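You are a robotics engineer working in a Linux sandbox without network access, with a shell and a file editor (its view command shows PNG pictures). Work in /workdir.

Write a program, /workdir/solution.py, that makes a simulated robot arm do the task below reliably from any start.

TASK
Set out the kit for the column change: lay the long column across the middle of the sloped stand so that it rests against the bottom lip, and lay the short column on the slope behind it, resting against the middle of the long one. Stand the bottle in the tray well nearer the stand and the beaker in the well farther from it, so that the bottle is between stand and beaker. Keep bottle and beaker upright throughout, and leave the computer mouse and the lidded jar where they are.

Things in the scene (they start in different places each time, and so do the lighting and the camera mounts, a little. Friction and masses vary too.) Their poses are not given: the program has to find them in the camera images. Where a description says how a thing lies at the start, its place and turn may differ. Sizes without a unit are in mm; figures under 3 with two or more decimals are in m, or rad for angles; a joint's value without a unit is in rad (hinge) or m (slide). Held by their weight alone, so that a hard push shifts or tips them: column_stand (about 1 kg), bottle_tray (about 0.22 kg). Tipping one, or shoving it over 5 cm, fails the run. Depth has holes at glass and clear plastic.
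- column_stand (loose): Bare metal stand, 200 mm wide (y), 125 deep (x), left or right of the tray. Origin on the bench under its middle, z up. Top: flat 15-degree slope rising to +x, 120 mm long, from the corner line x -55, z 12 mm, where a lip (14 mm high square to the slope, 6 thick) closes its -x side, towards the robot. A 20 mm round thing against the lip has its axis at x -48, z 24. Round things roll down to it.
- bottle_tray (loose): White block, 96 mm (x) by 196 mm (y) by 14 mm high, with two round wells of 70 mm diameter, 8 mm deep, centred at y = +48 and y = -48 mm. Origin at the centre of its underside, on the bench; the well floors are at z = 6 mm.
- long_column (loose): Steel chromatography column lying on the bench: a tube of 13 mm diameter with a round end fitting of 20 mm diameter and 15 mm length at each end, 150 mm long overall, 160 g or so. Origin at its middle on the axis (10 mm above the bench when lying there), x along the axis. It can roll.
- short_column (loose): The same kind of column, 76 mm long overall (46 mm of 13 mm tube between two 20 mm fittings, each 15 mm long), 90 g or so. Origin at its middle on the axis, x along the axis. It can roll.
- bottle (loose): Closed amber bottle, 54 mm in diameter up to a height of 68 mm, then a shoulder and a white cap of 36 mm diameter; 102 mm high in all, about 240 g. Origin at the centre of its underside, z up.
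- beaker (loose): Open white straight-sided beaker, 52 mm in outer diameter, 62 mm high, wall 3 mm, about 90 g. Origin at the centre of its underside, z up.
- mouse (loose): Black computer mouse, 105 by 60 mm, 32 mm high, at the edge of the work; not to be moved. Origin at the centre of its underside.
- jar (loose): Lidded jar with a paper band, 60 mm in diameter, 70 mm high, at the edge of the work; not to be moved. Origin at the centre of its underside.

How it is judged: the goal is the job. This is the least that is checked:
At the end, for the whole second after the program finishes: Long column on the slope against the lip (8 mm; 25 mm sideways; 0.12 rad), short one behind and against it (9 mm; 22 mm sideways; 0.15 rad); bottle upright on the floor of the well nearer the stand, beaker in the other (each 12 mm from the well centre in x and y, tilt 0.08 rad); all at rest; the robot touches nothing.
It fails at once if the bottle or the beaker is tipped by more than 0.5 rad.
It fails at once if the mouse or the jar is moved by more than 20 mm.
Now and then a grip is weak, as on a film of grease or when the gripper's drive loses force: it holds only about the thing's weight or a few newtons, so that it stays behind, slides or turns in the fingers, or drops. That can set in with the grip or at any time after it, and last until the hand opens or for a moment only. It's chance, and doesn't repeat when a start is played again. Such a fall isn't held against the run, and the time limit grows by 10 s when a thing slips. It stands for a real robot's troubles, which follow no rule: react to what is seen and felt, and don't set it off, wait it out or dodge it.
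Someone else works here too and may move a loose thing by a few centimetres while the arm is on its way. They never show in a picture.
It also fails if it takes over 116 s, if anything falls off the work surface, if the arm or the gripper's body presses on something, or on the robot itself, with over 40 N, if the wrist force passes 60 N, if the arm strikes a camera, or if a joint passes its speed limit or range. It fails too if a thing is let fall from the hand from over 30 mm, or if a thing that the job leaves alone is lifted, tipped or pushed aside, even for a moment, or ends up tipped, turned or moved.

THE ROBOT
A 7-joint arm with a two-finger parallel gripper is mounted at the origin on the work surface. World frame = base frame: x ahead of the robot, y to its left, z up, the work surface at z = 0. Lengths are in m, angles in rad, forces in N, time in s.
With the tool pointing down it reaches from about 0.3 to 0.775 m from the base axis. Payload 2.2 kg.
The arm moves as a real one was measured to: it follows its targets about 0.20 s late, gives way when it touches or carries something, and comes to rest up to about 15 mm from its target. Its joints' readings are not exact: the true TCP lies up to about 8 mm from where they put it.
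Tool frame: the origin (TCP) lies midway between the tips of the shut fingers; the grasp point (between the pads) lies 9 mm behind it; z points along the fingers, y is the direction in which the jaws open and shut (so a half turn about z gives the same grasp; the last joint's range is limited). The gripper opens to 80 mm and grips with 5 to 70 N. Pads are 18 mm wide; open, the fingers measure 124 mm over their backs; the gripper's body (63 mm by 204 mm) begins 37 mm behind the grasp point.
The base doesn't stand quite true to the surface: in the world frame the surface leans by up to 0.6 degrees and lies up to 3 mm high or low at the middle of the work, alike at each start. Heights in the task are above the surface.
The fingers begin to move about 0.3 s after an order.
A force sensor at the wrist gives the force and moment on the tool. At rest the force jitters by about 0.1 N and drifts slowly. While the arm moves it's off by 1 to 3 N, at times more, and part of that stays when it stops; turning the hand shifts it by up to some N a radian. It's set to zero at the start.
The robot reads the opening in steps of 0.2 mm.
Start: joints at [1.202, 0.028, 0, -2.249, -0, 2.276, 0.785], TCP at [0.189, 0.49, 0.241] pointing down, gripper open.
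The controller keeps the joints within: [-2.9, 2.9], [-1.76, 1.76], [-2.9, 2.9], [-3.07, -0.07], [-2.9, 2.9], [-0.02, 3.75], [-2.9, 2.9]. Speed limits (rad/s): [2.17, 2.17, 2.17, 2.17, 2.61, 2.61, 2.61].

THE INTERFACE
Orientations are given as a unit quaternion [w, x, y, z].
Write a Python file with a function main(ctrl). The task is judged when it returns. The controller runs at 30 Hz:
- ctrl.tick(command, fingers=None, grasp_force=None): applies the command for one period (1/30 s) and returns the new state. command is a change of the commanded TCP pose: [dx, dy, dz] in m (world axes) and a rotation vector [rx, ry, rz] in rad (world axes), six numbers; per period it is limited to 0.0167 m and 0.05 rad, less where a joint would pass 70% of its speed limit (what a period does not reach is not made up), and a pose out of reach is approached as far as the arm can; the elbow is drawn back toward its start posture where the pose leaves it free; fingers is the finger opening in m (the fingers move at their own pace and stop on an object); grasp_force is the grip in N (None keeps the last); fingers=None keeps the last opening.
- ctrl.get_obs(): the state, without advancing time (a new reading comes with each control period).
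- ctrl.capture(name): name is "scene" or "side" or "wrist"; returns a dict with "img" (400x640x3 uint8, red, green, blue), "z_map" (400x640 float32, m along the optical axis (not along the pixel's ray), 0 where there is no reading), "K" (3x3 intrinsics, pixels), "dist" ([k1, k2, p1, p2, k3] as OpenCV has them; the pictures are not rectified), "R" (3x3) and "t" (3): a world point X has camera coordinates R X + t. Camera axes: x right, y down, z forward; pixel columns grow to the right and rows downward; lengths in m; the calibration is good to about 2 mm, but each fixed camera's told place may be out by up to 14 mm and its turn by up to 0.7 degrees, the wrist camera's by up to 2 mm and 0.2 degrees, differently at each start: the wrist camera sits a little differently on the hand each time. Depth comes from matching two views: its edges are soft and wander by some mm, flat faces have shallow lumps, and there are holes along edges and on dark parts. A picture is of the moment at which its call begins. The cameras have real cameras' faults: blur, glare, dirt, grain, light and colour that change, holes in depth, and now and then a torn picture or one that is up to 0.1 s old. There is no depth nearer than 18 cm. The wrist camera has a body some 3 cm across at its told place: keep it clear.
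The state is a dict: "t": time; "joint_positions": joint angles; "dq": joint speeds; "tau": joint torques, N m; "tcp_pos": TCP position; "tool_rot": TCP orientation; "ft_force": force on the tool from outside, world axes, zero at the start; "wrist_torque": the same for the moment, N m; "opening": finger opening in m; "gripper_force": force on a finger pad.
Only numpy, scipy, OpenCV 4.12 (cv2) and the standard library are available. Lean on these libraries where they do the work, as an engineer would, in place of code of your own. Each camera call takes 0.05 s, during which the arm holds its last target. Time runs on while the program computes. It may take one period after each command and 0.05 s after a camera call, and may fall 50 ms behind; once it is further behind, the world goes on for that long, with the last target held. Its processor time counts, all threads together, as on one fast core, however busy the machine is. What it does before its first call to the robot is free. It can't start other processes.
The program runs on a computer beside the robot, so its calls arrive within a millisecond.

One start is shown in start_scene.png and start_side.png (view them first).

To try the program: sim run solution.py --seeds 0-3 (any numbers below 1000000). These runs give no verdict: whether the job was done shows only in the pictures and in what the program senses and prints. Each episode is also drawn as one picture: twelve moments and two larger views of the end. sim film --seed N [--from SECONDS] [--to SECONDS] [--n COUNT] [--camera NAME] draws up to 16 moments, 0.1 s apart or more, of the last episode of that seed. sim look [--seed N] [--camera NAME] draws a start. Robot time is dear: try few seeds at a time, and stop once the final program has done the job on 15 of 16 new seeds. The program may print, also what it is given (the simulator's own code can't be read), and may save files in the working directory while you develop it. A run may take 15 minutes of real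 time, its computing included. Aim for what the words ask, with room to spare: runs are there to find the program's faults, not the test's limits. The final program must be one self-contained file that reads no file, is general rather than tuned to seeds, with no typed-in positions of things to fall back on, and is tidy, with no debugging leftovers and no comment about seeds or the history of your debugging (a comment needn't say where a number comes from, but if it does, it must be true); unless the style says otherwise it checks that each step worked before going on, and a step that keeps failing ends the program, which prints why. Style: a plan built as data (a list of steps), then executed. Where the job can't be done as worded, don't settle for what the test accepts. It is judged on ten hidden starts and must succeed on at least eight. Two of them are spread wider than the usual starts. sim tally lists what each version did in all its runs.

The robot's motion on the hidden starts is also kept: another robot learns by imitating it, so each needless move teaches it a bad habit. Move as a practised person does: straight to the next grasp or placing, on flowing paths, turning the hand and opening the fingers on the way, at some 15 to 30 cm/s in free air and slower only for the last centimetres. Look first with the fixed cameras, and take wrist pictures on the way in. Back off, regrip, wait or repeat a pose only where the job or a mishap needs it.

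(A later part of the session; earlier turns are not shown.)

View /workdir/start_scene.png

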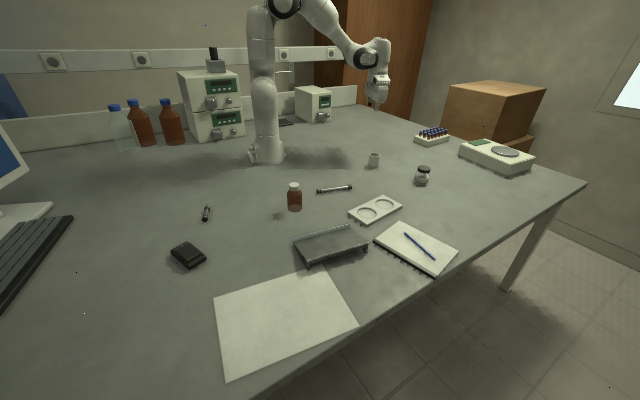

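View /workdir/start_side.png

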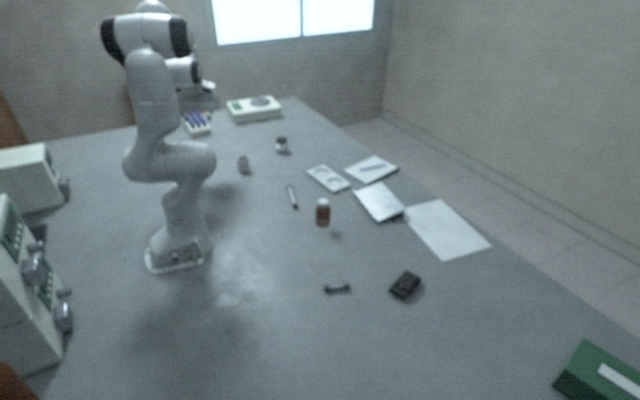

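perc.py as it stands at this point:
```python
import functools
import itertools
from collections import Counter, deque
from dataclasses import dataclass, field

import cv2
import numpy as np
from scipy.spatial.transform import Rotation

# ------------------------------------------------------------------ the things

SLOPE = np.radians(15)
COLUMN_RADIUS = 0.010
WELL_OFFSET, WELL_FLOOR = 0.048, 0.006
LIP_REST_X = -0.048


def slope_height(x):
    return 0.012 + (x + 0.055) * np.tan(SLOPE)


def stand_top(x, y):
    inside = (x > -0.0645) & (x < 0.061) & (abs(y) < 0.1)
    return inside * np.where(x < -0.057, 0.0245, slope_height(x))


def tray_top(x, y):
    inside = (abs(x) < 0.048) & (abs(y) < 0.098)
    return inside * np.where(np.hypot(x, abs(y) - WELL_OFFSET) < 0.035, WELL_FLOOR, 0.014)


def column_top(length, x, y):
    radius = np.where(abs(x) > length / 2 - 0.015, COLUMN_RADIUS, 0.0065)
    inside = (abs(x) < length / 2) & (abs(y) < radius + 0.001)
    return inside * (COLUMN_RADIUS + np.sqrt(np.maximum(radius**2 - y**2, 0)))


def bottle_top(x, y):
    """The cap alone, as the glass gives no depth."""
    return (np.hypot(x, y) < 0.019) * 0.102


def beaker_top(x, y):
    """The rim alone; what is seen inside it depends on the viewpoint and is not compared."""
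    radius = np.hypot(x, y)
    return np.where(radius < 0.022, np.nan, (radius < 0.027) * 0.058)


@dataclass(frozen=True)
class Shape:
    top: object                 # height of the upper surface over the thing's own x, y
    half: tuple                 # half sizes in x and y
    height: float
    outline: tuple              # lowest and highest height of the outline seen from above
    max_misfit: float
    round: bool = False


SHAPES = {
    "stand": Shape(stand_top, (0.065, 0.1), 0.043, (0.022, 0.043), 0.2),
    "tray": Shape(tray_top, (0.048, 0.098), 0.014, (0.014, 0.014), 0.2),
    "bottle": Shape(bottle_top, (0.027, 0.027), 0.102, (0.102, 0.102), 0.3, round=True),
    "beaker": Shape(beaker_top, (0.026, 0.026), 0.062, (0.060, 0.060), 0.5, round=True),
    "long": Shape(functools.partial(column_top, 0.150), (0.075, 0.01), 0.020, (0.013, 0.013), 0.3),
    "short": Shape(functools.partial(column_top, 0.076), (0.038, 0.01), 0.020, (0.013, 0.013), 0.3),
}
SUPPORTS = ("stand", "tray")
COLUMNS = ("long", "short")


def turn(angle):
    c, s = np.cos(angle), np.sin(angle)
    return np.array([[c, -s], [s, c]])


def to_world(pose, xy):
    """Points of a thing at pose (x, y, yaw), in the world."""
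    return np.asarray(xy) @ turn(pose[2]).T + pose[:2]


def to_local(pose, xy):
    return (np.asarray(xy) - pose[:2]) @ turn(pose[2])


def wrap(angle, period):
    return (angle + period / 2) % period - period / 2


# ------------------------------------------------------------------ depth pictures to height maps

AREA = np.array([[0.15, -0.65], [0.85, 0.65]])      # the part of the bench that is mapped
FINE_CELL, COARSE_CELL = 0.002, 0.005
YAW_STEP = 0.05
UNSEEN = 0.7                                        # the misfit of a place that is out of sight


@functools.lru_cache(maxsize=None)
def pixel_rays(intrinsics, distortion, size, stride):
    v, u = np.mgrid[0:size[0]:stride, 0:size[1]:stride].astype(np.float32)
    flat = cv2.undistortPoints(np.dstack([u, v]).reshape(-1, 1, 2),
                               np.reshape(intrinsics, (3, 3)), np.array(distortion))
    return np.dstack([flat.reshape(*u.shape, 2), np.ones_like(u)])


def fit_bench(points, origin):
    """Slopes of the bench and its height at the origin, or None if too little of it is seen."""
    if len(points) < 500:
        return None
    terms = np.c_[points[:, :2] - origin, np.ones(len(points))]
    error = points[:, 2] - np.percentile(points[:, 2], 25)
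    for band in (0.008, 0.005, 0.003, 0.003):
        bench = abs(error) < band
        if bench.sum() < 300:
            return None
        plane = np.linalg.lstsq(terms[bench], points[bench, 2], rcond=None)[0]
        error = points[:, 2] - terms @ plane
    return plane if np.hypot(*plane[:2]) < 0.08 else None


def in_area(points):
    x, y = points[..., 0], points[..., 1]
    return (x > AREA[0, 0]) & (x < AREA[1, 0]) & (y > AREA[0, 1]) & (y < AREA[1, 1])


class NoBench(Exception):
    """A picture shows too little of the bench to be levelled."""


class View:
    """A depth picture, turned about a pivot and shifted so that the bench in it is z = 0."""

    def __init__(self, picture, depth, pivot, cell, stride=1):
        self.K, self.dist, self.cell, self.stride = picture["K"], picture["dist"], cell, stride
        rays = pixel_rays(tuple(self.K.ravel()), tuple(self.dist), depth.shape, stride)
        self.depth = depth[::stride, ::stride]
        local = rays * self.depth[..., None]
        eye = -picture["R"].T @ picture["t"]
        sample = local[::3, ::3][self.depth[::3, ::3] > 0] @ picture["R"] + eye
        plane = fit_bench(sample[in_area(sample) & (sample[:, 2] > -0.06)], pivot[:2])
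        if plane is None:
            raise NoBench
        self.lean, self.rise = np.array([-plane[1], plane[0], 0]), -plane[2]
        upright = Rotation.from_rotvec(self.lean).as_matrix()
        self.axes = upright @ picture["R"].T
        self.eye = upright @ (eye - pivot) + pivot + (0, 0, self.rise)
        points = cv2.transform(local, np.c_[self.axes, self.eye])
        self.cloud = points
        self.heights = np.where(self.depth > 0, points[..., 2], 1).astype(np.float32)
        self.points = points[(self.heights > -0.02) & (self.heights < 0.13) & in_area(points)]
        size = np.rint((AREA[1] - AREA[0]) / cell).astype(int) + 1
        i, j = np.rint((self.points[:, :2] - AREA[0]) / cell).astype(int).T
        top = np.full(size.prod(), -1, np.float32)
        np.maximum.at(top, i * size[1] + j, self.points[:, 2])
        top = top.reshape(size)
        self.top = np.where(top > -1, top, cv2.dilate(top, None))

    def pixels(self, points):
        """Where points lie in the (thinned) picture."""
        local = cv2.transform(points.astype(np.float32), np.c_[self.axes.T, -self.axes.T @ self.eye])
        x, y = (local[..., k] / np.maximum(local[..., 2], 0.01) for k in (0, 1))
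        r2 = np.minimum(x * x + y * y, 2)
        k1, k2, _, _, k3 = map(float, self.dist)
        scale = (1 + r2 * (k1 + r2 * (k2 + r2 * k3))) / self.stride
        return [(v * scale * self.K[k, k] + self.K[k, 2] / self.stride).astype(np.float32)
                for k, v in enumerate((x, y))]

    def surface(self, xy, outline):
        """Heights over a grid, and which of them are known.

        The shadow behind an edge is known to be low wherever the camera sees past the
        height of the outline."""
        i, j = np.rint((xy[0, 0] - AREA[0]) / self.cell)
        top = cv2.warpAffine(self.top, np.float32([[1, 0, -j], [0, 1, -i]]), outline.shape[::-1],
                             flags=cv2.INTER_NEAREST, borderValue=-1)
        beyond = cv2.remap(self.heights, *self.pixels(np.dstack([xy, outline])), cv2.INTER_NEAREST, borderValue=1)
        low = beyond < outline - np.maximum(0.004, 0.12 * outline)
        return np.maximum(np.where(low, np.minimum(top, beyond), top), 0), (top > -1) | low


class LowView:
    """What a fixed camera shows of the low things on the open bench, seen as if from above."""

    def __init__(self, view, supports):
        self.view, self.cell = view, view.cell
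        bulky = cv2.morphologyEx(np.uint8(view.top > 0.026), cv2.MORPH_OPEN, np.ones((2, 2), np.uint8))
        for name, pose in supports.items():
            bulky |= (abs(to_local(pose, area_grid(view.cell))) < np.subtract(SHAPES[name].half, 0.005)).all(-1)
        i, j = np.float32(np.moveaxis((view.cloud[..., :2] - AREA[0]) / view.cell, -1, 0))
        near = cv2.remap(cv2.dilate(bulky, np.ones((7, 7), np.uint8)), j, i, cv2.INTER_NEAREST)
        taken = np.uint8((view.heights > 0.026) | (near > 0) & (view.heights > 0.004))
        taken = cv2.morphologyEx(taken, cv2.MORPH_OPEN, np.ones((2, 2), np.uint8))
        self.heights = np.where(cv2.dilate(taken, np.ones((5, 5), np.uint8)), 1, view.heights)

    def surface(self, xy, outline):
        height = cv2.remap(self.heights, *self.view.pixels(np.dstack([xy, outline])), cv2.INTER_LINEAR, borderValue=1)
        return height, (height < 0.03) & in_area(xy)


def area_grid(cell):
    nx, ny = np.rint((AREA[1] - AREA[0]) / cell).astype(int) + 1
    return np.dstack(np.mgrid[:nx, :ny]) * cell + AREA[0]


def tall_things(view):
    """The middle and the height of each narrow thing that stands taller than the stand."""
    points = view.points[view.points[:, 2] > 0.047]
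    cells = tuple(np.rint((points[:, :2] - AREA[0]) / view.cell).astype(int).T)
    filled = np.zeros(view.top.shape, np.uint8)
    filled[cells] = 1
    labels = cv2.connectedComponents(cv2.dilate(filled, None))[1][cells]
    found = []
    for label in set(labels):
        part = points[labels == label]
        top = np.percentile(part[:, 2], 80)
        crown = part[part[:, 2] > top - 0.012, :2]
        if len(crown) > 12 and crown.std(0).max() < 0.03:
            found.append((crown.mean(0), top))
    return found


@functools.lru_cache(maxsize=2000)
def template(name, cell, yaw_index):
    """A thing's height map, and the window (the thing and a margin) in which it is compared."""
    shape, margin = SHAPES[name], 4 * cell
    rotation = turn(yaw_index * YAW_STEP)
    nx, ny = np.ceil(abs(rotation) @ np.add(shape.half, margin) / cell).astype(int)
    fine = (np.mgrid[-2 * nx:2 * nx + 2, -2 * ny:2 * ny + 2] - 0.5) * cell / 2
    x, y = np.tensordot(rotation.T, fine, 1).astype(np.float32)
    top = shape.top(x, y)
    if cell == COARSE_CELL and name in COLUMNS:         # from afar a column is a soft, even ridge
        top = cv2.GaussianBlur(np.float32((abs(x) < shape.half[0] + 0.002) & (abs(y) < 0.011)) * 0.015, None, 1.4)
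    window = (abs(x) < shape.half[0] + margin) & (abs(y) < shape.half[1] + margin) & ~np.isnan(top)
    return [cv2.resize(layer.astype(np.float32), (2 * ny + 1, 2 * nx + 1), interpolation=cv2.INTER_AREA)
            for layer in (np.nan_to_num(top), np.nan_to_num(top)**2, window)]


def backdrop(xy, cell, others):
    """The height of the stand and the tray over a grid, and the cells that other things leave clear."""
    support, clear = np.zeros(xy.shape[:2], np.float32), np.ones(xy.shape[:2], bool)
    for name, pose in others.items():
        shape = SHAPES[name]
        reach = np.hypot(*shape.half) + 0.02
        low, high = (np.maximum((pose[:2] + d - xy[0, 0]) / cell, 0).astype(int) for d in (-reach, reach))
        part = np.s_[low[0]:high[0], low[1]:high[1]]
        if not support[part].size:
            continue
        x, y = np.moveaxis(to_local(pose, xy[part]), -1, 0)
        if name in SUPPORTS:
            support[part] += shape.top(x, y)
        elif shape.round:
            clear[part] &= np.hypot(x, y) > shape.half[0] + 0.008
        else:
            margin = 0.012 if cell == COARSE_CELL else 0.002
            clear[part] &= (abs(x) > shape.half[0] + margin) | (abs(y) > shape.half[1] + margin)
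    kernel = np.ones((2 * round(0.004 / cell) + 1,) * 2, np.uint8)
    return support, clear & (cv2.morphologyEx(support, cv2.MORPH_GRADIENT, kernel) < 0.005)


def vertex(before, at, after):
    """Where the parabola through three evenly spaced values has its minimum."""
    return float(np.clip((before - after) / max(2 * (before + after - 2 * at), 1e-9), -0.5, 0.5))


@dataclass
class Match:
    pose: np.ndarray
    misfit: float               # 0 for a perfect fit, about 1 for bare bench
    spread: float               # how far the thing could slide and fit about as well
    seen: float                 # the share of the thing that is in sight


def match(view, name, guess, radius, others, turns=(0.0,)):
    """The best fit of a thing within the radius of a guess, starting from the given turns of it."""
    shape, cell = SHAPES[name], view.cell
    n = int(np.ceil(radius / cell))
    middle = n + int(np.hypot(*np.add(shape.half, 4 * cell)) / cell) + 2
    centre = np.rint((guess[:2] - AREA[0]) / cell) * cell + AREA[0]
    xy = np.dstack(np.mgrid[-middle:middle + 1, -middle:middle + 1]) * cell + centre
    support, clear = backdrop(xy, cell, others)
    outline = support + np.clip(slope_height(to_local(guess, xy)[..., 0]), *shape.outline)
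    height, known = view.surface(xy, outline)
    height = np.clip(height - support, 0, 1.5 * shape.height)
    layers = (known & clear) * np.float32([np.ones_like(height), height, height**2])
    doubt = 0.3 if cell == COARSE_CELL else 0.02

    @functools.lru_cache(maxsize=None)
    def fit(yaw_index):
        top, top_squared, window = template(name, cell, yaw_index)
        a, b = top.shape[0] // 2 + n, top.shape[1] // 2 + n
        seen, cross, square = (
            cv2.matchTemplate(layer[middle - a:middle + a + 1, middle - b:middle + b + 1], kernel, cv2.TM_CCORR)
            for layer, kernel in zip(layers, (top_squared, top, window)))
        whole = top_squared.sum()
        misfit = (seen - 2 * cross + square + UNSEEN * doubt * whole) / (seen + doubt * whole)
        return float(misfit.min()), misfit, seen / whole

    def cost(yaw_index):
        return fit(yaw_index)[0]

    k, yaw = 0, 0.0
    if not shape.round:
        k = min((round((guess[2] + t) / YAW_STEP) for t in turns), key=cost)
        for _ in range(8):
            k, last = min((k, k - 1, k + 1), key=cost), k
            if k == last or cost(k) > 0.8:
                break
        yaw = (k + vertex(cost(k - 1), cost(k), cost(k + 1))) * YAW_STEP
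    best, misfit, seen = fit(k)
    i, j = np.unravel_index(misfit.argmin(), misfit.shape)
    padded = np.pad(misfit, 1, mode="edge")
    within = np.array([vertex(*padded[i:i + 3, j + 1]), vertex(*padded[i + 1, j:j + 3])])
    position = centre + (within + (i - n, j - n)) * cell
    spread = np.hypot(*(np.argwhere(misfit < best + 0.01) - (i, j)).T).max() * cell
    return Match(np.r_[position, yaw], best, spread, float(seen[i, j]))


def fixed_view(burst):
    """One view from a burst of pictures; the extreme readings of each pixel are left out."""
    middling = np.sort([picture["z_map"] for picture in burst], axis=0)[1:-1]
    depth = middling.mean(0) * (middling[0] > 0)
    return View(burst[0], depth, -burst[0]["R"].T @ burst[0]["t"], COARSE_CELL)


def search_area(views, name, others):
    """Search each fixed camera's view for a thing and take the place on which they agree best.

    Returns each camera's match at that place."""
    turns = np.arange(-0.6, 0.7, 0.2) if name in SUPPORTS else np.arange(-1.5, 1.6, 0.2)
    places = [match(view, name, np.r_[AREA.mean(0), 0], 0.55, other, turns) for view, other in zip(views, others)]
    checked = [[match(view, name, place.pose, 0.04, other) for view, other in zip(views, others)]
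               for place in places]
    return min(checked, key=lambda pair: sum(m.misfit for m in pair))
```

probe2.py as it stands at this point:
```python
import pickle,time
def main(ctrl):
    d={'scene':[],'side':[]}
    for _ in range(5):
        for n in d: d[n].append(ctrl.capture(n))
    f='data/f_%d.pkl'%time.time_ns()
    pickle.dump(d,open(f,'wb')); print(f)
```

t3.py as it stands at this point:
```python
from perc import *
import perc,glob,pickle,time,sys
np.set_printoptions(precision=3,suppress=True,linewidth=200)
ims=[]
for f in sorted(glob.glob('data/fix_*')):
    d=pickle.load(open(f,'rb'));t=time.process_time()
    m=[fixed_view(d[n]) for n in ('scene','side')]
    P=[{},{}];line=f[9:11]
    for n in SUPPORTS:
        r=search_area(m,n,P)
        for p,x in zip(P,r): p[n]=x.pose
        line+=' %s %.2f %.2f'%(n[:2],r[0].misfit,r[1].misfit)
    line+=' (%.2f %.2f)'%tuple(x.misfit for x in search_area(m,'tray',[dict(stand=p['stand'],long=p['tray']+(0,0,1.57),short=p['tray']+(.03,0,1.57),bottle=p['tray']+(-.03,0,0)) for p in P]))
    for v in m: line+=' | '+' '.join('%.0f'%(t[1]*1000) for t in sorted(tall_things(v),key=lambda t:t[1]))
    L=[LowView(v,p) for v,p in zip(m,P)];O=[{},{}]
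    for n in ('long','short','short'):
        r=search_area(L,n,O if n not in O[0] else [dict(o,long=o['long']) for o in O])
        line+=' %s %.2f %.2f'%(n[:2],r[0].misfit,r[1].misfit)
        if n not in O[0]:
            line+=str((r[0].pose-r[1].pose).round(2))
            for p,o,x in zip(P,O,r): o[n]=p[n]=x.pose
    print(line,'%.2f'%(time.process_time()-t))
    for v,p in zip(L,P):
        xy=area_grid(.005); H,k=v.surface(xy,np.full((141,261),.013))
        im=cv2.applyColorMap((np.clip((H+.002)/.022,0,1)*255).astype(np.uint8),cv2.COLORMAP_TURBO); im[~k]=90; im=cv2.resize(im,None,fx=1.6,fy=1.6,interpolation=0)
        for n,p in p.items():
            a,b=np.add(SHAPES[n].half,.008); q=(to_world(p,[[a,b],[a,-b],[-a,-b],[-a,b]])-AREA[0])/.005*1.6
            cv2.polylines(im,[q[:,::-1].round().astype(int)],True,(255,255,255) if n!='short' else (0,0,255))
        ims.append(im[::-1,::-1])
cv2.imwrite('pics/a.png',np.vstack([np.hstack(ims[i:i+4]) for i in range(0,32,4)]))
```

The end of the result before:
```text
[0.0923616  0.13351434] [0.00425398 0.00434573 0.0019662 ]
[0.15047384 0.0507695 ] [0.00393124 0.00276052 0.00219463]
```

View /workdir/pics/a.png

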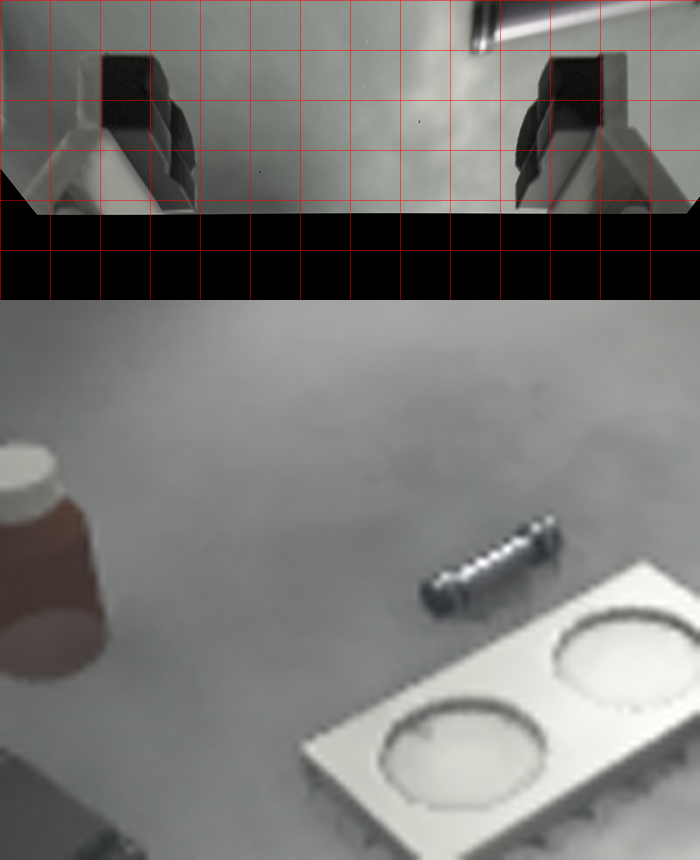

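```bash
cd /workdir; cat > rest.py <<'E'


# ------------------------------------------------------------------ what is known of the scene

class Mishap(Exception):
    """A step did not work."""

    def __init__(self, thing, reason):
        super().__init__(f"{thing}: {reason}")
        self.thing = thing


@dataclass
class Estimate:
    pose: np.ndarray            # x, y, yaw
    error: float = 0.015        # standard deviation of the position
    seen_at: float = -np.inf    # when the wrist camera last saw it

    def update(self, pose, error, slack, now):
        """Blend in a measurement, or jump to it if the thing has plainly moved."""
        change = np.r_[pose[:2] - self.pose[:2], wrap(pose[2] - self.pose[2], np.pi)]
        variance = self.error**2 + 0.003**2 * min(now - self.seen_at, 4)
        moved = np.hypot(*change[:2]) > slack or abs(change[2]) > 20 * slack
        gain = 1 if moved else variance / (variance + error**2)
        self.pose = self.pose + gain * change
        self.error, self.seen_at = np.sqrt(gain) * error, now


@functools.lru_cache(maxsize=None)
def hull(name):
    """Points on the top of a thing, in its own frame."""
    shape = SHAPES[name]
    if shape.round:
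        rings = [(0.018, 0.102), (0.027, 0.078)] if name == "bottle" else [(0.026, 0.062)]
        angles = np.linspace(0, 2 * np.pi, 16, endpoint=False)
        return np.array([(r * np.cos(a), r * np.sin(a), z) for r, z in rings for a in angles])
    x, y = (grid.ravel() for grid in np.meshgrid(
        *(np.linspace(0.001 - half, half - 0.001, int(half / 0.008) + 2) for half in shape.half)))
    return np.c_[x, y, shape.top(x, y) if name in SUPPORTS else np.full(len(x), shape.height)]


class Scene:
    """The estimated poses of the things, kept up to date from the pictures."""

    def __init__(self):
        self.things = {}
        self.clutter = np.zeros((0, 3))     # points on everything else: jar, mouse, equipment
        self.held = None

    def pose(self, name):
        return self.things[name].pose

    def poses(self, but=None):
        return {name: thing.pose for name, thing in self.things.items() if name not in (but, self.held)}

    def survey(self, views, names):
        """Find the named things in the fixed cameras' views; returns those that were not found."""
        placed = [self.poses() for _ in views]
        for poses, name in itertools.product(placed, names):
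            poses.pop(name, None)
        missing = []
        for name in names:
            if SHAPES[name].round:
                found = [np.r_[xy, 0] for view in views for xy, top in tall_things(view)
                         if TALL_TOPS[name][0] < top - self.floor(xy) < TALL_TOPS[name][1]]
            else:
                sources = views
                if name in COLUMNS:
                    sources = [LowView(view, poses) for view, poses in zip(views, placed)]
                matches = search_area(sources, name, placed)
                found = [m.pose for m in sorted(matches, key=lambda m: m.misfit) if m.misfit < 0.55]
                for poses, m in zip(placed, matches):
                    poses[name] = m.pose
            if found:
                agreeing = [pose for pose in found if np.hypot(*(pose - found[0])[:2]) < 0.05]
                self.things[name] = Estimate(np.r_[np.mean(agreeing, axis=0)[:2], found[0][2]])
            else:
                missing.append(name)
        return missing

    def map_clutter(self, views):
        """Whatever both cameras see standing on the bench that is none of the known things."""
        xy = area_grid(COARSE_CELL)
        top = np.min([cv2.dilate(cv2.medianBlur(view.top, 3), np.ones((3, 3), np.uint8)) for view in views], axis=0)
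        for name, pose in self.poses().items():
            top[(abs(to_local(pose, xy)) < np.add(SHAPES[name].half, 0.03)).all(-1)] = 0
        points = np.dstack([xy, cv2.dilate(top, None)])[::2, ::2]
        self.clutter = points[points[..., 2] > 0.02]

    def track(self, view, speed, now):
        """Refine the things that a wrist picture shows; speed is how fast the view was sliding."""
        for name, thing in self.things.items():
            shape = SHAPES[name]
            if name == self.held or not view.shows(np.r_[thing.pose[:2], shape.height], 2 * min(shape.half)):
                continue
            found = match(view, name, thing.pose, 0.06, self.poses(but=name))
            if found.trusted(name):
                error = (0.001 + 0.02 * speed) / found.seen
                thing.update(found.pose, error, 0.004 + 0.1 * speed + 2 * error, now)

    def floor(self, xy):
        """The height of what a thing at this place would rest on."""
        return max([0.0] + [float(SHAPES[name].top(*to_local(self.pose(name), xy)))
                            for name in SUPPORTS if name in self.things])

    def points(self, name, pose=None):
        pose = self.pose(name) if pose is None else pose
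        base = 0 if name in SUPPORTS else self.floor(pose[:2])
        return np.c_[to_world(pose, hull(name)[:, :2]), hull(name)[:, 2] + base]

    def obstacles(self, *but):
        return np.vstack([self.clutter] + [self.points(name) for name in self.poses() if name not in but])

    def home(self, name):
        """Where a thing belongs."""
        stand, tray = self.pose("stand"), self.pose("tray")
        if name in COLUMNS:
            x, y = LIP_REST_X, 0.0
            if name == "short":
                x += COLUMN_PITCH
                if self.on_stand("long"):
                    y = to_local(stand, self.pose("long")[:2])[1]
            return np.r_[to_world(stand, (x, y)), stand[2] + np.pi / 2]
        wells = sorted(to_world(tray, [(0, WELL_OFFSET), (0, -WELL_OFFSET)]),
                       key=lambda well: np.hypot(*(well - stand[:2])))
        return np.r_[wells[name == "beaker"], 0]

    def on_stand(self, name):
        return bool((abs(to_local(self.pose("stand"), self.pose(name)[:2])) < SHAPES["stand"].half).all())

    def at_home(self, name):
        home, pose = self.home(name), self.pose(name)
        along, across = abs(to_local(home, pose[:2]))
        if name in COLUMNS:
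            return along < 0.017 and across < 0.006 and abs(wrap(pose[2] - home[2], np.pi)) < 0.09
        return np.hypot(along, across) < 0.011


# ------------------------------------------------------------------ hand poses and paths
#
# A hand pose is (x, y, z, yaw, tilt about x, tilt about y), z being the height above the bench.
# With no tilt the fingers point straight down, and yaw is the heading of the camera's side.

DOWN = Rotation.from_rotvec([np.pi, 0, 0])
YAW_RANGE = (-1.7, 2.9)     # yaw less the bearing from the base, within the last joint's range
SPEED, TURN_SPEED = 0.25, 1.05
LOOK_GAP = 0.09             # with the TCP this far above a thing, the wrist camera has its depth


@dataclass(frozen=True)
class Grip:
    width: float            # of the thing between the pads
    height: float           # of the TCP above what the thing rests on
    approach: tuple         # openings on the way in, the preferred one first
    release: float
    force: float


GRIPS = {
    "long": Grip(0.013, 0.004, (0.045, 0.028), 0.020, 40),
    "short": Grip(0.013, 0.004, (0.045, 0.028), 0.020, 40),
    "bottle": Grip(0.036, 0.085, (0.072,), 0.060, 40),
    "beaker": Grip(0.052, 0.028, (0.080,), 0.074, 30),
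}
ROLL_IN = 0.019             # a column is let go this far up the slope, to leave room for a finger


def orientation(poses):
    poses = np.atleast_2d(poses)
    zero = np.zeros((len(poses), 1))
    return (Rotation.from_rotvec(np.c_[poses[:, 4:], zero])
            * Rotation.from_rotvec(np.c_[zero, zero, poses[:, 3]]) * DOWN)


def bearing(pose):
    return np.arctan2(pose[1], pose[0])


def slope_pose(stand, xy, height, yaw):
    """The hand square to the slope, its TCP at a height over the point below an axis at xy."""
    uphill = turn(stand[2])[:, 0]
    normal = np.r_[-np.sin(SLOPE) * uphill, np.cos(SLOPE)]
    axis = np.r_[xy, slope_height(to_local(stand, xy)[0]) + COLUMN_RADIUS / np.cos(SLOPE)]
    return np.r_[axis + (height - COLUMN_RADIUS) * normal, yaw, SLOPE * uphill[1], -SLOPE * uphill[0]]


@dataclass(frozen=True)
class Step:
    action: str             # "pick", "place" or "leave"
    thing: str
    yaw: float = 0.0        # for a round thing the hand's yaw, for a column the yaw it should be near
    skew: float = 0.0       # turn of the jaws away from square to a column
    opening: float = 0.0

    def hand_pose(self, scene):
        """Where this step takes the hand, given where things now are."""
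        name, grip = self.thing, GRIPS[self.thing]
        pose = scene.pose(name) if self.action == "pick" else scene.home(name)
        if name not in COLUMNS:
            return np.r_[pose[:2], scene.floor(pose[:2]) + grip.height, self.yaw, 0, 0]
        yaw = self.yaw + wrap(pose[2] + self.skew - self.yaw, np.pi)
        stand = scene.pose("stand")
        if self.action == "place":
            return slope_pose(stand, pose[:2] + ROLL_IN * turn(stand[2])[:, 0], grip.height, yaw)
        if scene.on_stand(name):
            return slope_pose(stand, pose[:2], grip.height, yaw)
        reach = SHAPES[name].half[0] - 0.008
        floors = [scene.floor(end) for end in to_world(pose, [(-reach, 0), (reach, 0)])]
        pitch = np.arctan2(floors[1] - floors[0], 2 * reach)
        return np.r_[pose[:2], np.mean(floors) + grip.height, yaw, pitch * np.sin(pose[2]), -pitch * np.cos(pose[2])]


def hand_boxes(opening, held=None):
    """The hand, and what it holds, as boxes in the tool frame: x from, x to, |y| from, |y| to, lowest z."""
    inner = opening / 2
    boxes = [(-0.0105, 0.0105, inner, inner + 0.015, 0), (-0.0105, 0.0105, inner, inner + 0.023, -0.016),
             (-0.032, 0.032, 0, 0.102, -0.046), (0, 0.095, 0, 0.022, -0.073)]
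    if held:
        x, y = SHAPES[held].half
        boxes.append((-x, x, 0, y, GRIPS[held].height))
    return boxes


def clearance(poses, boxes, points, sideways=1.0):
    """The gap between the hand and the points for each pose; sideways scales level distances."""
    poses = np.atleast_2d(poses)
    near = ((points[:, :2] > poses[:, :2].min(0) - 0.17) & (points[:, :2] < poses[:, :2].max(0) + 0.17)).all(1)
    gap = np.full(len(poses), 0.1)
    if near.any():
        local = (points[near] - poses[:, None, :3]) @ orientation(poses).as_matrix()
        x, y, z = np.float32(local).transpose(2, 0, 1)
        y = abs(y)
        for x0, x1, y0, y1, bottom in boxes:
            level = (x - np.clip(x, x0, x1))**2 + (y - np.clip(y, y0, y1))**2
            gap = np.minimum(gap, np.sqrt((sideways**2 * level + np.maximum(z - bottom, 0)**2).min(1)))
    return gap


def elbow_bend(points):
    """How far the elbow is from straight when the hand points down at these points."""
    upper, fore = 0.327, 0.393
    reach2 = (np.hypot(points[:, 0], points[:, 1]) - 0.088)**2 + (points[:, 2] - 0.114)**2
    return np.arccos(np.clip((reach2 - upper**2 - fore**2) / (2 * upper * fore), -1, 0.97))


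class Path:
    """An arch: straight up, a bend, across, a bend, straight down. Its goal may shift on the way."""

    ACROSS, BEND_IN, DESCENT, END = 12, 20, 28, 36      # the indices at which its parts begin

    def __init__(self, start, goal, heights, landing=0.04, moving=0.06):
        self.start, self.heights, self.landing, self.moving = start, heights, landing, moving
        self.progress, self.limit = 0.0, self.END
        self.aim(goal)

    def aim(self, goal):
        self.goal = goal
        lift, top_out, top_in, drop = self.heights
        a, b = self.start[:2], goal[:2]
        distance = np.hypot(*(b - a))
        share = min(0.48, 0.09 / max(distance, 1e-6))
        corner_out, corner_in = np.r_[a, top_out], np.r_[b, top_in]
        knots = [self.start[:3], np.r_[a, lift], corner_out + share * (corner_in - corner_out),
                 corner_in + share * (corner_out - corner_in), np.r_[b, drop], goal[:3]]
        parts = [knots[0][None]]
        for p, q, corner, count in zip(knots, knots[1:], (None, corner_out, None, corner_in, None), (4, 8, 8, 8, 8)):
            u = np.linspace(0, 1, count + 1)[1:, None]
            corner = (p + q) / 2 if corner is None else corner
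            parts.append((1 - u)**2 * p + 2 * u * (1 - u) * corner + u**2 * q)
        points = np.vstack(parts)
        lengths = np.linalg.norm(np.diff(points, axis=0), axis=1)
        run = np.r_[0, np.cumsum(lengths + 1e-4)]
        u = np.clip((run - run[4]) / (run[self.DESCENT] - run[4]), 0, 1)[:, None]
        u = (u + u * u * (3 - 2 * u)) / 2
        self.poses = np.c_[points, self.start[3:] + u * (goal[3:] - self.start[3:])]
        middle = (run[1:] + run[:-1]) / 2
        speed = np.minimum(np.minimum(self.moving + 4 * middle, self.landing + 1.7 * (run[-1] - middle)), SPEED)
        yaw, swing = np.diff(self.poses[:, 3]), np.diff(bearing(points.T))
        self.times = np.max([lengths / speed, abs(yaw) / TURN_SPEED, abs(yaw - swing) / (1.2 * TURN_SPEED),
                             abs(np.diff(elbow_bend(points))) / 0.9, np.full(self.END, 1e-4)], axis=0)

    def advance(self, duration):
        """Go on for a while, but not past the limit; returns the pose reached."""
        clock, index = np.r_[0, np.cumsum(self.times)], np.arange(self.END + 1)
        onward = np.interp(np.interp(self.progress, index, clock) + duration, clock, index)
        self.progress = max(self.progress, min(onward, self.limit))
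        i = min(int(self.progress), self.END - 1)
        return self.poses[i] + (self.progress - i) * (self.poses[i + 1] - self.poses[i])


def clear_path(start, goal, heights, boxes, obstacles, **pace):
    """The arch of at least the given heights that keeps well clear of the obstacles."""
    lift, top_out, top_in, drop = heights
    ends = clearance([start, goal], boxes, obstacles, 0.45)
    wanted = np.full(Path.END + 1, 0.02)
    wanted[:6], wanted[Path.DESCENT - 1:] = np.minimum(0.8 * ends, 0.02)
    for _ in range(10):
        path = Path(start, goal, (lift, top_out, top_in, drop), **pace)
        tight = np.flatnonzero(clearance(path.poses[4:Path.DESCENT + 1], boxes, obstacles, 0.45)
                               < wanted[4:Path.DESCENT + 1]) + 4
        if not len(tight):
            break
        if tight.min() < Path.ACROSS + 6:
            top_out += 0.012
            lift += 0.014 * (tight.min() < Path.ACROSS)
        if tight.max() > Path.BEND_IN - 6:
            top_in += 0.012
            drop += 0.014 * (tight.max() > Path.BEND_IN)
        top_out, top_in = max(top_out, lift), max(top_in, drop)
    return path


# ------------------------------------------------------------------ the plan

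def options(scene, action, name):
    """The ways of doing a step, each with what it costs beside the travel, in seconds."""
    grip = GRIPS[name]
    pose = scene.pose(name) if action == "pick" else scene.home(name)
    openings = grip.approach if action == "pick" else (grip.release,)
    if name in COLUMNS:
        skews = (0, -0.25, 0.25, -0.45, 0.45) if action == "pick" else (0,)
        turns = [(pose[2] + skew + k * np.pi, skew) for skew in skews for k in range(-2, 3)]
    else:
        turns = [(scene.pose("tray")[2] + k * np.pi / 12, 0) for k in range(-12, 18)]
    return [(Step(action, name, yaw, skew, opening), 8 * abs(skew) + 1.5 * rank)
            for yaw, skew in turns if YAW_RANGE[0] < yaw - bearing(pose) < YAW_RANGE[1]
            for rank, opening in enumerate(openings)]


def make_plan(scene, hand, names):
    """The list of steps that takes the named things home soonest with room for the hand."""
    support = {name: "stand" if name in COLUMNS else "tray" for name in names}
    before = {name: scene.points(name) for name in scene.things}
    after = {name: scene.points(name, scene.home(name)) for name in names}
    choices = {}
    for action, name in itertools.product(("pick", "place"), names):
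        steps, costs = zip(*options(scene, action, name))
        poses = np.array([step.hand_pose(scene) for step in steps])
        own = (name,) if action == "pick" else (name, support[name], "long" if name == "short" else name)
        groups = {(other, moved): points for moved, group in enumerate((before, after))
                  for other, points in group.items() if other not in own}
        groups["clutter", False] = scene.clutter
        gaps = {key: np.zeros(len(steps)) for key in groups}
        for opening in {step.opening for step in steps}:
            these = [step.opening == opening for step in steps]
            for key, points in groups.items():
                gaps[key][these] = clearance(poses[these], hand_boxes(opening), points)
        choices[action, name] = steps, np.array(costs), poses, gaps

    def best_for(order):
        total, last, plans = np.zeros(1), hand[None], [[]]
        for k, name in enumerate(order):
            for action in ("pick", "place"):
                steps, costs, poses, gaps = choices[action, name]
                gap = np.min([g for (other, moved), g in gaps.items() if moved == (other in order[:k])], axis=0)
                travel = np.linalg.norm(poses[:, None, :2] - last[:, :2], axis=2) / SPEED
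                turning = abs(poses[:, None, 3] - last[:, 3]) / TURN_SPEED
                cost = total + np.maximum(travel + 0.4, turning) + 0.3 * turning
                total = cost.min(1) + costs + np.interp(gap, (0, 0.004, 0.012, 0.03), (100, 12, 2.5, 0))
                last, plans = poses, [plans[i] + [step] for i, step in zip(cost.argmin(1), steps)]
        return total.min(), plans[total.argmin()]

    orders = [order for order in itertools.permutations(names)
              if not set(COLUMNS) <= set(order) or order.index("long") < order.index("short")]
    steps = min(map(best_for, orders), key=lambda result: result[0])[1]
    return steps + [Step("leave", steps[-1].thing)]


# ------------------------------------------------------------------ the arm

PERIOD, SUBSTEP, PICTURE_TIME = 1 / 30, 1 / 120, 0.05
SMOOTHING = np.hanning(32) / np.hanning(32).sum()
LAG = 24                    # substeps by which the arm follows its target


class Arm:
    """Follows a path smoothly and takes out the offset at which the arm would come to rest."""

    def __init__(self, ctrl):
        self.ctrl = ctrl
        self.state = ctrl.get_obs()
        self.position, self.rotation = self.state["tcp_pos"].copy(), self.read_rotation()    # as commanded
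        self.benches = deque([np.zeros(3)], maxlen=5)       # the bench's rise and lean in recent pictures
        self.offset = np.zeros(6)
        self.forces = deque([self.state["ft_force"]], maxlen=12)
        self.speed = 0.0
        self.fingers = self.grasp_force = None
        self.clock = self.now
        self.stop()

    @property
    def now(self):
        return self.state["t"]

    def read_rotation(self):
        return Rotation.from_quat(self.state["tool_rot"], scalar_first=True)

    def reading(self):
        """The hand pose according to the joints."""
        matrix, position = self.read_rotation().as_matrix(), self.state["tcp_pos"]
        axis = np.array([matrix[1, 2], -matrix[0, 2], 0])
        tilt = axis / np.sinc(np.arccos(min(-matrix[2, 2], 1)) / np.pi)
        heading = Rotation.from_rotvec(-tilt).apply(matrix[:, 0])
        middle = bearing(position) + np.mean(YAW_RANGE)
        return np.r_[position, middle + wrap(bearing(heading) - middle, 2 * np.pi), tilt[:2]]

    def note_bench(self, view):
        """The joints' errors tilt the hand much the same way, seen from the base, all over the bench."""
        self.benches.append(np.r_[view.rise, view.lean[:2] @ turn(bearing(self.state["tcp_pos"]))])

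    def correction(self):
        """What has to be added to a reading to give the pose over the bench."""
        rise, *lean = np.median(list(self.benches)[1:] or self.benches, axis=0)
        return np.r_[0, 0, rise, 0, turn(bearing(self.state["tcp_pos"])) @ lean]

    def pose(self):
        return self.reading() + self.correction()

    def stop(self):
        """Stay where the hand is now."""
        self.target = self.pose()
        self.recent = deque([self.reading()] * len(SMOOTHING), maxlen=len(SMOOTHING))
        self.sent = deque([self.reading()] * LAG, maxlen=LAG)

    def push(self):
        """The force that has come on in the last moments."""
        forces = np.array(self.forces)
        return forces[-2:].mean(0) - np.median(forces[:6], axis=0)

    def tick(self, path=None, lead=0.0, touching=False):
        """One control period along a path; lead is extra time that the command will have to last."""
        self.state = self.ctrl.get_obs()
        until = self.now + PERIOD + lead
        steps = int(np.clip(round((until - self.clock) / SUBSTEP), 1, 9))
        self.clock = until
        begin = self.target
        if path:
            self.target = path.advance(steps * SUBSTEP)
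        correction = self.correction()
        for pose in np.linspace(begin, self.target, steps + 1)[1:]:
            self.recent.append(pose - correction)
            self.sent.append(SMOOTHING @ np.array(self.recent))
        wanted = self.sent[-1] + self.offset
        move = wanted[:3] - self.position
        spin = (orientation(wanted)[0] * self.rotation.inv()).as_rotvec()
        share = min(1, 0.0135 / max(np.linalg.norm(move), 1e-9), 0.049 / max(np.linalg.norm(spin), 1e-9))
        before = self.state["tcp_pos"]
        self.state = self.ctrl.tick(np.r_[move, spin] * share, self.fingers, self.grasp_force)
        self.position = self.position + move * share
        self.rotation = Rotation.from_rotvec(spin * share) * self.rotation
        self.speed = np.hypot(*(self.state["tcp_pos"] - before)[:2]) / PERIOD
        self.forces.append(self.state["ft_force"])
        if not touching:
            pace = abs(self.sent[-1] - self.sent[0]) / (LAG * SUBSTEP)
            gain = 3.0 / (1 + (pace / (0.06, 0.06, 0.06, 0.3, 0.3, 0.3))**2)
            self.offset += gain * PERIOD * (self.sent[0] - self.reading())
            self.offset = np.clip(self.offset, -OFFSET_LIMIT, OFFSET_LIMIT)


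OFFSET_LIMIT = np.array([0.025, 0.025, 0.025, 0.12, 0.08, 0.08])


# ------------------------------------------------------------------ doing the job

class Job:
    def __init__(self, ctrl):
        self.ctrl, self.arm, self.scene = ctrl, Arm(ctrl), Scene()
        self.pictured_at = -np.inf
        self.placed = []            # things that have been put down at home
        self.unchecked = None       # the thing last let go, until it has been seen at home

    # ---- looking

    def fixed_views(self):
        bursts = zip(*[[self.ctrl.capture(name) for name in ("scene", "side")] for _ in range(5)])
        return [fixed_view(burst) for burst in bursts]

    def look(self):
        """Take a wrist picture and learn from it."""
        arm = self.arm
        arm.state = self.ctrl.get_obs()
        self.pictured_at = arm.now
        picture = self.ctrl.capture("wrist")
        try:
            view = View(picture, cv2.medianBlur(picture["z_map"], 3), arm.state["tcp_pos"], FINE_CELL, 2)
        except NoBench:
            return None
        arm.note_bench(view)
        self.scene.track(view, arm.speed + 0.05 * abs(arm.state["dq"][6]), arm.now)
        return view

    def check_placed(self):
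        scene = self.scene
        for name in self.placed:
            if scene.things[name].seen_at > -np.inf and not scene.at_home(name):
                raise Mishap(name, "is not where it belongs")
        if self.unchecked and scene.things[self.unchecked].seen_at > -np.inf:
            self.unchecked = None

    def check_grip(self):
        name = self.scene.held
        if name and self.arm.state["opening"] < GRIPS[name].width - 0.005:
            raise Mishap(name, "slipped out of the fingers")

    # ---- moving

    def advance(self, path, interval):
        """One period along a path, with a wrist picture if the last is older than the interval."""
        arm = self.arm
        due = arm.now - self.pictured_at > interval and arm.pose()[2] > 0.085
        arm.tick(path, PICTURE_TIME / 2 * due)
        self.check_grip()
        if due:
            self.look()
            self.check_placed()

    def travel(self, step, watched, sink=0.0):
        """Follow an arch to a step's pose, steering by wrist pictures of the watched thing.

        Yields in each period of the final descent."""
        arm, scene = self.arm, self.scene
        name, start = step.thing, arm.target
        sunk = np.array([0, 0, sink, 0, 0, 0])
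        goal = step.hand_pose(scene)
        look_in = scene.floor(goal[:2]) * (watched == name) + SHAPES[watched].height + LOOK_GAP
        if scene.held:
            lift, top_out = start[2] + 0.015, start[2] + 0.055
            drop = goal[2] + 0.035
            top_in = max(look_in + 0.012, drop + 0.015)
            top_out = max(top_out, top_in - 0.02)
            boxes = hand_boxes(GRIPS[name].width, name)
        else:
            lift, top_out = self.leaving_heights()
            drop, top_in = look_in - 0.02, look_in + 0.045
            boxes = hand_boxes(step.opening)
        path = clear_path(start, goal - sunk, (lift, top_out, top_in, drop), boxes, scene.obstacles(name),
                          landing=0.025 if scene.held else 0.04)
        gate = Path.BEND_IN + np.argmax(np.r_[path.poses[Path.BEND_IN:, 2], 0] < look_in + 0.01) - 1
        gate = max(gate, Path.BEND_IN + 3)
        waited, began = 0.0, arm.now
        while True:
            goal = step.hand_pose(scene)
            shift = goal - sunk - path.goal
            path.aim(path.goal + np.clip(shift, -GOAL_RATE * PERIOD, GOAL_RATE * PERIOD))
            if not scene.held and arm.pose()[2] > lift - 0.01:
                arm.fingers = step.opening
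            path.limit = Path.END
            if scene.things[watched].seen_at < began:
                path.limit = gate
            elif np.hypot(*shift[:2]) > 0.006:
                path.limit = max(gate, path.progress)
            waited += PERIOD * (path.progress >= path.limit)
            if waited > 2.0:
                raise Mishap(watched, "is not to be seen" if path.progress < Path.END else "is out of reach")
            high = arm.pose()[2] > look_in - 0.02 or path.progress < Path.BEND_IN
            near = path.progress > Path.BEND_IN - 2 or self.unchecked
            self.advance(path, np.inf if not high else 0.13 if near else 0.23)
            if np.linalg.norm(arm.push()) > 14:
                raise Mishap(name, "the hand met something on the way")
            if path.progress > Path.DESCENT:
                yield arm.pose() - goal

    def leaving_heights(self):
        """Up to where the empty hand rises straight, and how high it then has to get."""
        z = self.arm.target[2]
        if not self.unchecked:
            return z, z
        top = self.scene.points(self.unchecked)[:, 2].max()
        return top + 0.015, top + LOOK_GAP + 0.035

    def go(self, goal, heights=None):
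        """Move to a pose in free air, looking all the way."""
        arm = self.arm
        start = arm.target
        top = max(start[2], goal[2])
        path = Path(start, goal, heights or (max(start[2], min(goal[2], 0.13)), top, top, goal[2]), landing=0.12)
        while path.progress < Path.END:
            self.advance(path, 0.15)
        for _ in range(6):
            self.advance(None, 0.15)

    # ---- the steps

    def pick(self, step):
        arm, scene, grip = self.arm, self.scene, GRIPS[step.thing]
        for error in self.travel(step, step.thing):
            if arm.push()[2] > 8:
                raise Mishap(step.thing, "the fingers met something")
            if error[2] < 0.012 and np.hypot(*error[:2]) < 0.004:
                break
        self.finish_descent = None
        arm.fingers, arm.grasp_force = 0.0, grip.force
        path = Path(arm.target, step.hand_pose(scene), (arm.target[2],) * 4)
        deadline = arm.now + 2.0
        openings = deque(maxlen=3)
        while arm.now < deadline:
            arm.tick(path)
            openings.append(arm.state["opening"])
            if openings[-1] < grip.width + 0.004 and np.ptp(openings) < 0.0005:
                break
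        if abs(arm.state["opening"] - grip.width) > 0.004:
            raise Mishap(step.thing, f"the fingers stopped at {arm.state['opening'] * 1000:.0f} mm")
        scene.held = step.thing

    def place(self, step):
        arm, scene, name = self.arm, self.scene, step.thing
        for error in self.travel(step, "stand" if name in COLUMNS else "tray", sink=0.004):
            if arm.push()[2] > 4 or error[2] < -0.002:
                break
        arm.stop()
        arm.fingers = step.opening
        deadline = arm.now + 1.5
        while arm.state["opening"] < GRIPS[name].width + 0.003:
            if arm.now > deadline:
                raise Mishap(name, "the fingers do not open")
            arm.tick(touching=True)
        scene.things[name] = Estimate(scene.home(name))
        scene.held, self.unchecked = None, name
        self.placed.append(name)

    def leave(self, step):
        goal = self.arm.target.copy()
        goal[2], goal[4:] = self.leaving_heights()[1], 0
        self.go(goal, (goal[2] - 0.09, goal[2], goal[2], goal[2]))
        if self.unchecked:
            raise Mishap(step.thing, "is not to be seen where it was put")

    def run(self):
        views = self.fixed_views()
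        missing = self.scene.survey(views, list(SHAPES))
        if missing:
            raise Mishap(missing[0], "was not found")
        self.scene.map_clutter(views)
        self.look()
        self.arm.stop()
        plan = make_plan(self.scene, self.arm.pose(), list(GRIPS))
        print({n: t.pose.round(3).tolist() for n, t in self.scene.things.items()})
        for step in plan:
            print(f"{self.arm.now:.2f}", step)
            getattr(self, step.action)(step)
        print({n: to_local(self.scene.home(n), self.scene.pose(n)[:2]).round(4).tolist() for n in GRIPS})


GOAL_RATE = np.array([0.15, 0.15, 0.15, 0.8, 0.5, 0.5])


def main(ctrl):
    try:
        Job(ctrl).run()
    except Mishap as mishap:
        print("Stopped:", mishap)
E
python3 - <<'E'
s=open('perc.py').read()
s=s.replace("LIP_REST_X = -0.048\n","LIP_REST_X = -0.048\nCOLUMN_PITCH = 0.0165 * np.cos(SLOPE)       # in x, from the long column's axis to the short one's\n")
s=s.replace('COLUMNS = ("long", "short")','COLUMNS = ("long", "short")\nTALL_TOPS = {"bottle": (0.088, 0.115), "beaker": (0.047, 0.061)}    # as the fixed cameras measure them')
s=s.replace('''    def surface(self, xy, outline):
        """Heights over a grid, and''','''    def shows(self, point, margin):
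        """Whether a point lies within a margin (in metres) of the picture."""
        x, y, z = (point - self.eye) @ self.axes
        half = np.array(self.depth.shape[::-1]) * self.stride / 2 / self.K[0, 0]
        return bool((np.abs([x, y]) < half * z + margin).all())

    def surface(self, xy, outline):
        """Heights over a grid, and''')
s=s.replace('''that is in sight

''','''that is in sight

    def trusted(self, name):
        return (self.misfit < SHAPES[name].max_misfit and self.spread < 0.007
                and self.seen > (0.25 if name in SUPPORTS else 0.6))

''')
s=s.replace('''        for name, pose in supports.items():
            bulky |= (abs(to_local(pose,''','''        for name in SUPPORTS:
            bulky |= (abs(to_local(poses[name],''').replace("def __init__(self, view, supports)","def __init__(self, view, poses)")
s=s.replace("(0.060, 0.060), 0.5,","(0.060, 0.060), 0.35,")
s=s.replace("0.55, other, turns)","0.55, other, turns)").replace('''    turns = np.arange(-0.6, 0.7, 0.2) if name''','''    if name in COLUMNS:
        others = [{other: pose for other, pose in poses.items() if other in COLUMNS} for poses in others]
    turns = np.arange(-0.6, 0.7, 0.2) if name''')
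open('solution.py','w').write(s+open('rest.py').read())
E
cat > mkdev.py <<'E'
# builds dev.py = solution.py + a recorder
import sys
extra=open(sys.argv[1]).read() if len(sys.argv)>1 else ''
open('dev.py','w').write(open('solution.py').read()+'''

import pickle, os, time, traceback
_main = main
class Rec:
    def __init__(s, c): s.c=c; s.log=[]; s.pics=[]; s.job=None; s.hook=None
    def get_obs(s): return s.c.get_obs()
    def tick(s, cmd, fingers=None, grasp_force=None):
        if s.hook: fingers, grasp_force = s.hook(s, fingers, grasp_force)
        o=s.c.tick(cmd, fingers, grasp_force); a=s.job.arm
        s.log.append(dict(o, target=a.target.copy(), sent=a.sent[-1].copy(), offset=a.offset.copy(), corr=a.correction(), fingers=fingers, held=s.job.scene.held, cmd=np.array(cmd))); return o
    def capture(s, n):
        o=s.c.get_obs(); p=s.c.capture(n)
        s.pics.append(dict(p, name=n, obs=o, held=s.job.scene.held, est={k:(t.pose.copy(),t.seen_at) for k,t in s.job.scene.things.items()})); return p
_init = Job.__init__
def _init2(self, ctrl):
    ctrl.job=self; _init(self, ctrl)
Job.__init__=_init2
HOOK=None
'''+extra+'''
def main(ctrl):
    r=Rec(ctrl); r.hook=HOOK
    try: _main(r)
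    except Exception: print(traceback.format_exc())
    D='data/run_%d'%time.time_ns(); os.mkdir(D)
    pickle.dump(r.log,open(D+'/log.pkl','wb'))
    for i,p in enumerate(r.pics): pickle.dump(p,open(D+'/p%03d.pkl'%i,'wb'))
    print('SAVED',D)
''')
E
cat > go.sh <<'E'
#!/bin/bash
python3 mkdev.py $2; sim run dev.py --seeds $1 > last.txt
python3 - <<'P'
import re,os,shutil
for l in open('last.txt'):
    m=re.match(r'seed (\d+):',l)
    if m: s=m.group(1)
    m=re.search(r'SAVED (\S+)',l)
    if m:
        shutil.rmtree('data/s'+s,ignore_errors=True); os.rename(m.group(1),'data/s'+s)
    else: print(l,end='')
P
E
chmod +x go.sh; cat > t4.py <<'E'
from solution import *
import glob,pickle,time
np.set_printoptions(precision=3,suppress=True,linewidth=200)
for f in sorted(glob.glob('data/fix_*')):
    d=pickle.load(open(f,'rb'));t=time.process_time()
    v=[fixed_view(d[n]) for n in ('scene','side')]
    s=Scene(); miss=s.survey(v,list(SHAPES)); s.map_clutter(v); t1=time.process_time()
    plan=make_plan(s,np.array([.189,.49,.24,1.2,0,0]),list(GRIPS)); t2=time.process_time()
    print(f,miss,len(s.clutter),'%.2f %.2f'%(t1-t,t2-t1),' '.join('%s:%.1f%s'%(p.thing[:2],p.yaw,'*'*(p.skew!=0)+'n'*(p.opening==.028)) for p in plan[:-1]))
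E
export OPENBLAS_NUM_THREADS=1 OPENCV_FOR_THREADS_NUM=1; python3 t4.py
```

```text
data/fix_10.pkl [] 137 0.35 0.01 lo:1.6 lo:1.4 sh:1.7n sh:1.4 be:1.5 be:1.5 bo:1.5 bo:1.5
data/fix_11.pkl [] 130 0.30 0.01 be:1.4 be:1.4 lo:1.7 lo:1.4 bo:0.6 bo:0.4 sh:-0.6 sh:1.4
data/fix_12.pkl [] 124 0.30 0.01 bo:1.1 bo:1.1 lo:1.3 lo:1.4 be:1.1 be:1.1 sh:0.7 sh:1.4
data/fix_13.pkl [] 142 0.31 0.01 bo:1.4 bo:1.4 lo:1.3 lo:1.5 sh:1.2 sh:1.5 be:1.4 be:1.4
data/fix_14.pkl [] 139 0.32 0.01 lo:1.6 lo:1.7 be:1.4 be:1.1 sh:1.0 sh:1.7 bo:1.7 bo:1.7
data/fix_15.pkl [] 145 0.31 0.01 be:1.2 be:1.2 lo:1.6 lo:1.4 bo:1.5 bo:1.8 sh:1.8 sh:1.4
data/fix_16.pkl [] 106 0.30 0.01 bo:1.2 bo:1.2 lo:1.4 lo:1.5 be:1.5 be:1.5 sh:1.0 sh:1.5
data/fix_17.pkl [] 140 0.31 0.01 bo:1.3 bo:1.3 lo:1.3 lo:1.5 be:-1.3 be:-1.3 sh:0.0 sh:1.5
data/fix_18.pkl [] 132 0.31 0.01 lo:1.6* lo:1.4 sh:1.9 sh:1.4 bo:1.3 bo:1.3 be:1.3 be:1.3
data/fix_19.pkl [] 144 0.30 0.01 be:0.5 be:1.1 lo:1.5 lo:1.4 sh:0.7*n sh:1.4 bo:1.3 bo:1.3
data/fix_20.pkl [] 149 0.31 0.01 bo:1.3 bo:1.3 lo:1.4 lo:1.6 be:1.5 be:1.5 sh:0.3 sh:1.6
data/fix_21.pkl [] 149 0.31 0.01 lo:1.9 lo:1.4 sh:1.5 sh:1.4 be:1.4 be:1.4 bo:1.4 bo:1.4
data/fix_22.pkl [] 126 0.31 0.01 lo:1.5 lo:1.6 sh:0.5 sh:1.6 bo:1.4 bo:1.4 be:1.4 be:1.4
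data/fix_23.pkl [] 132 0.31 0.01 lo:1.3 lo:1.4 be:0.4 be:0.1 bo:-0.1 bo:-0.4 sh:-0.5 sh:1.4
data/fix_24.pkl [] 121 0.31 0.01 bo:1.4 bo:1.4 lo:1.9 lo:1.6 be:1.1 be:1.1 sh:0.3 sh:1.6
data/fix_25.pkl [] 135 0.31 0.01 lo:1.5 lo:1.5 bo:1.4 bo:1.4 sh:1.5 sh:1.5 be:-1.2 be:-1.2
```

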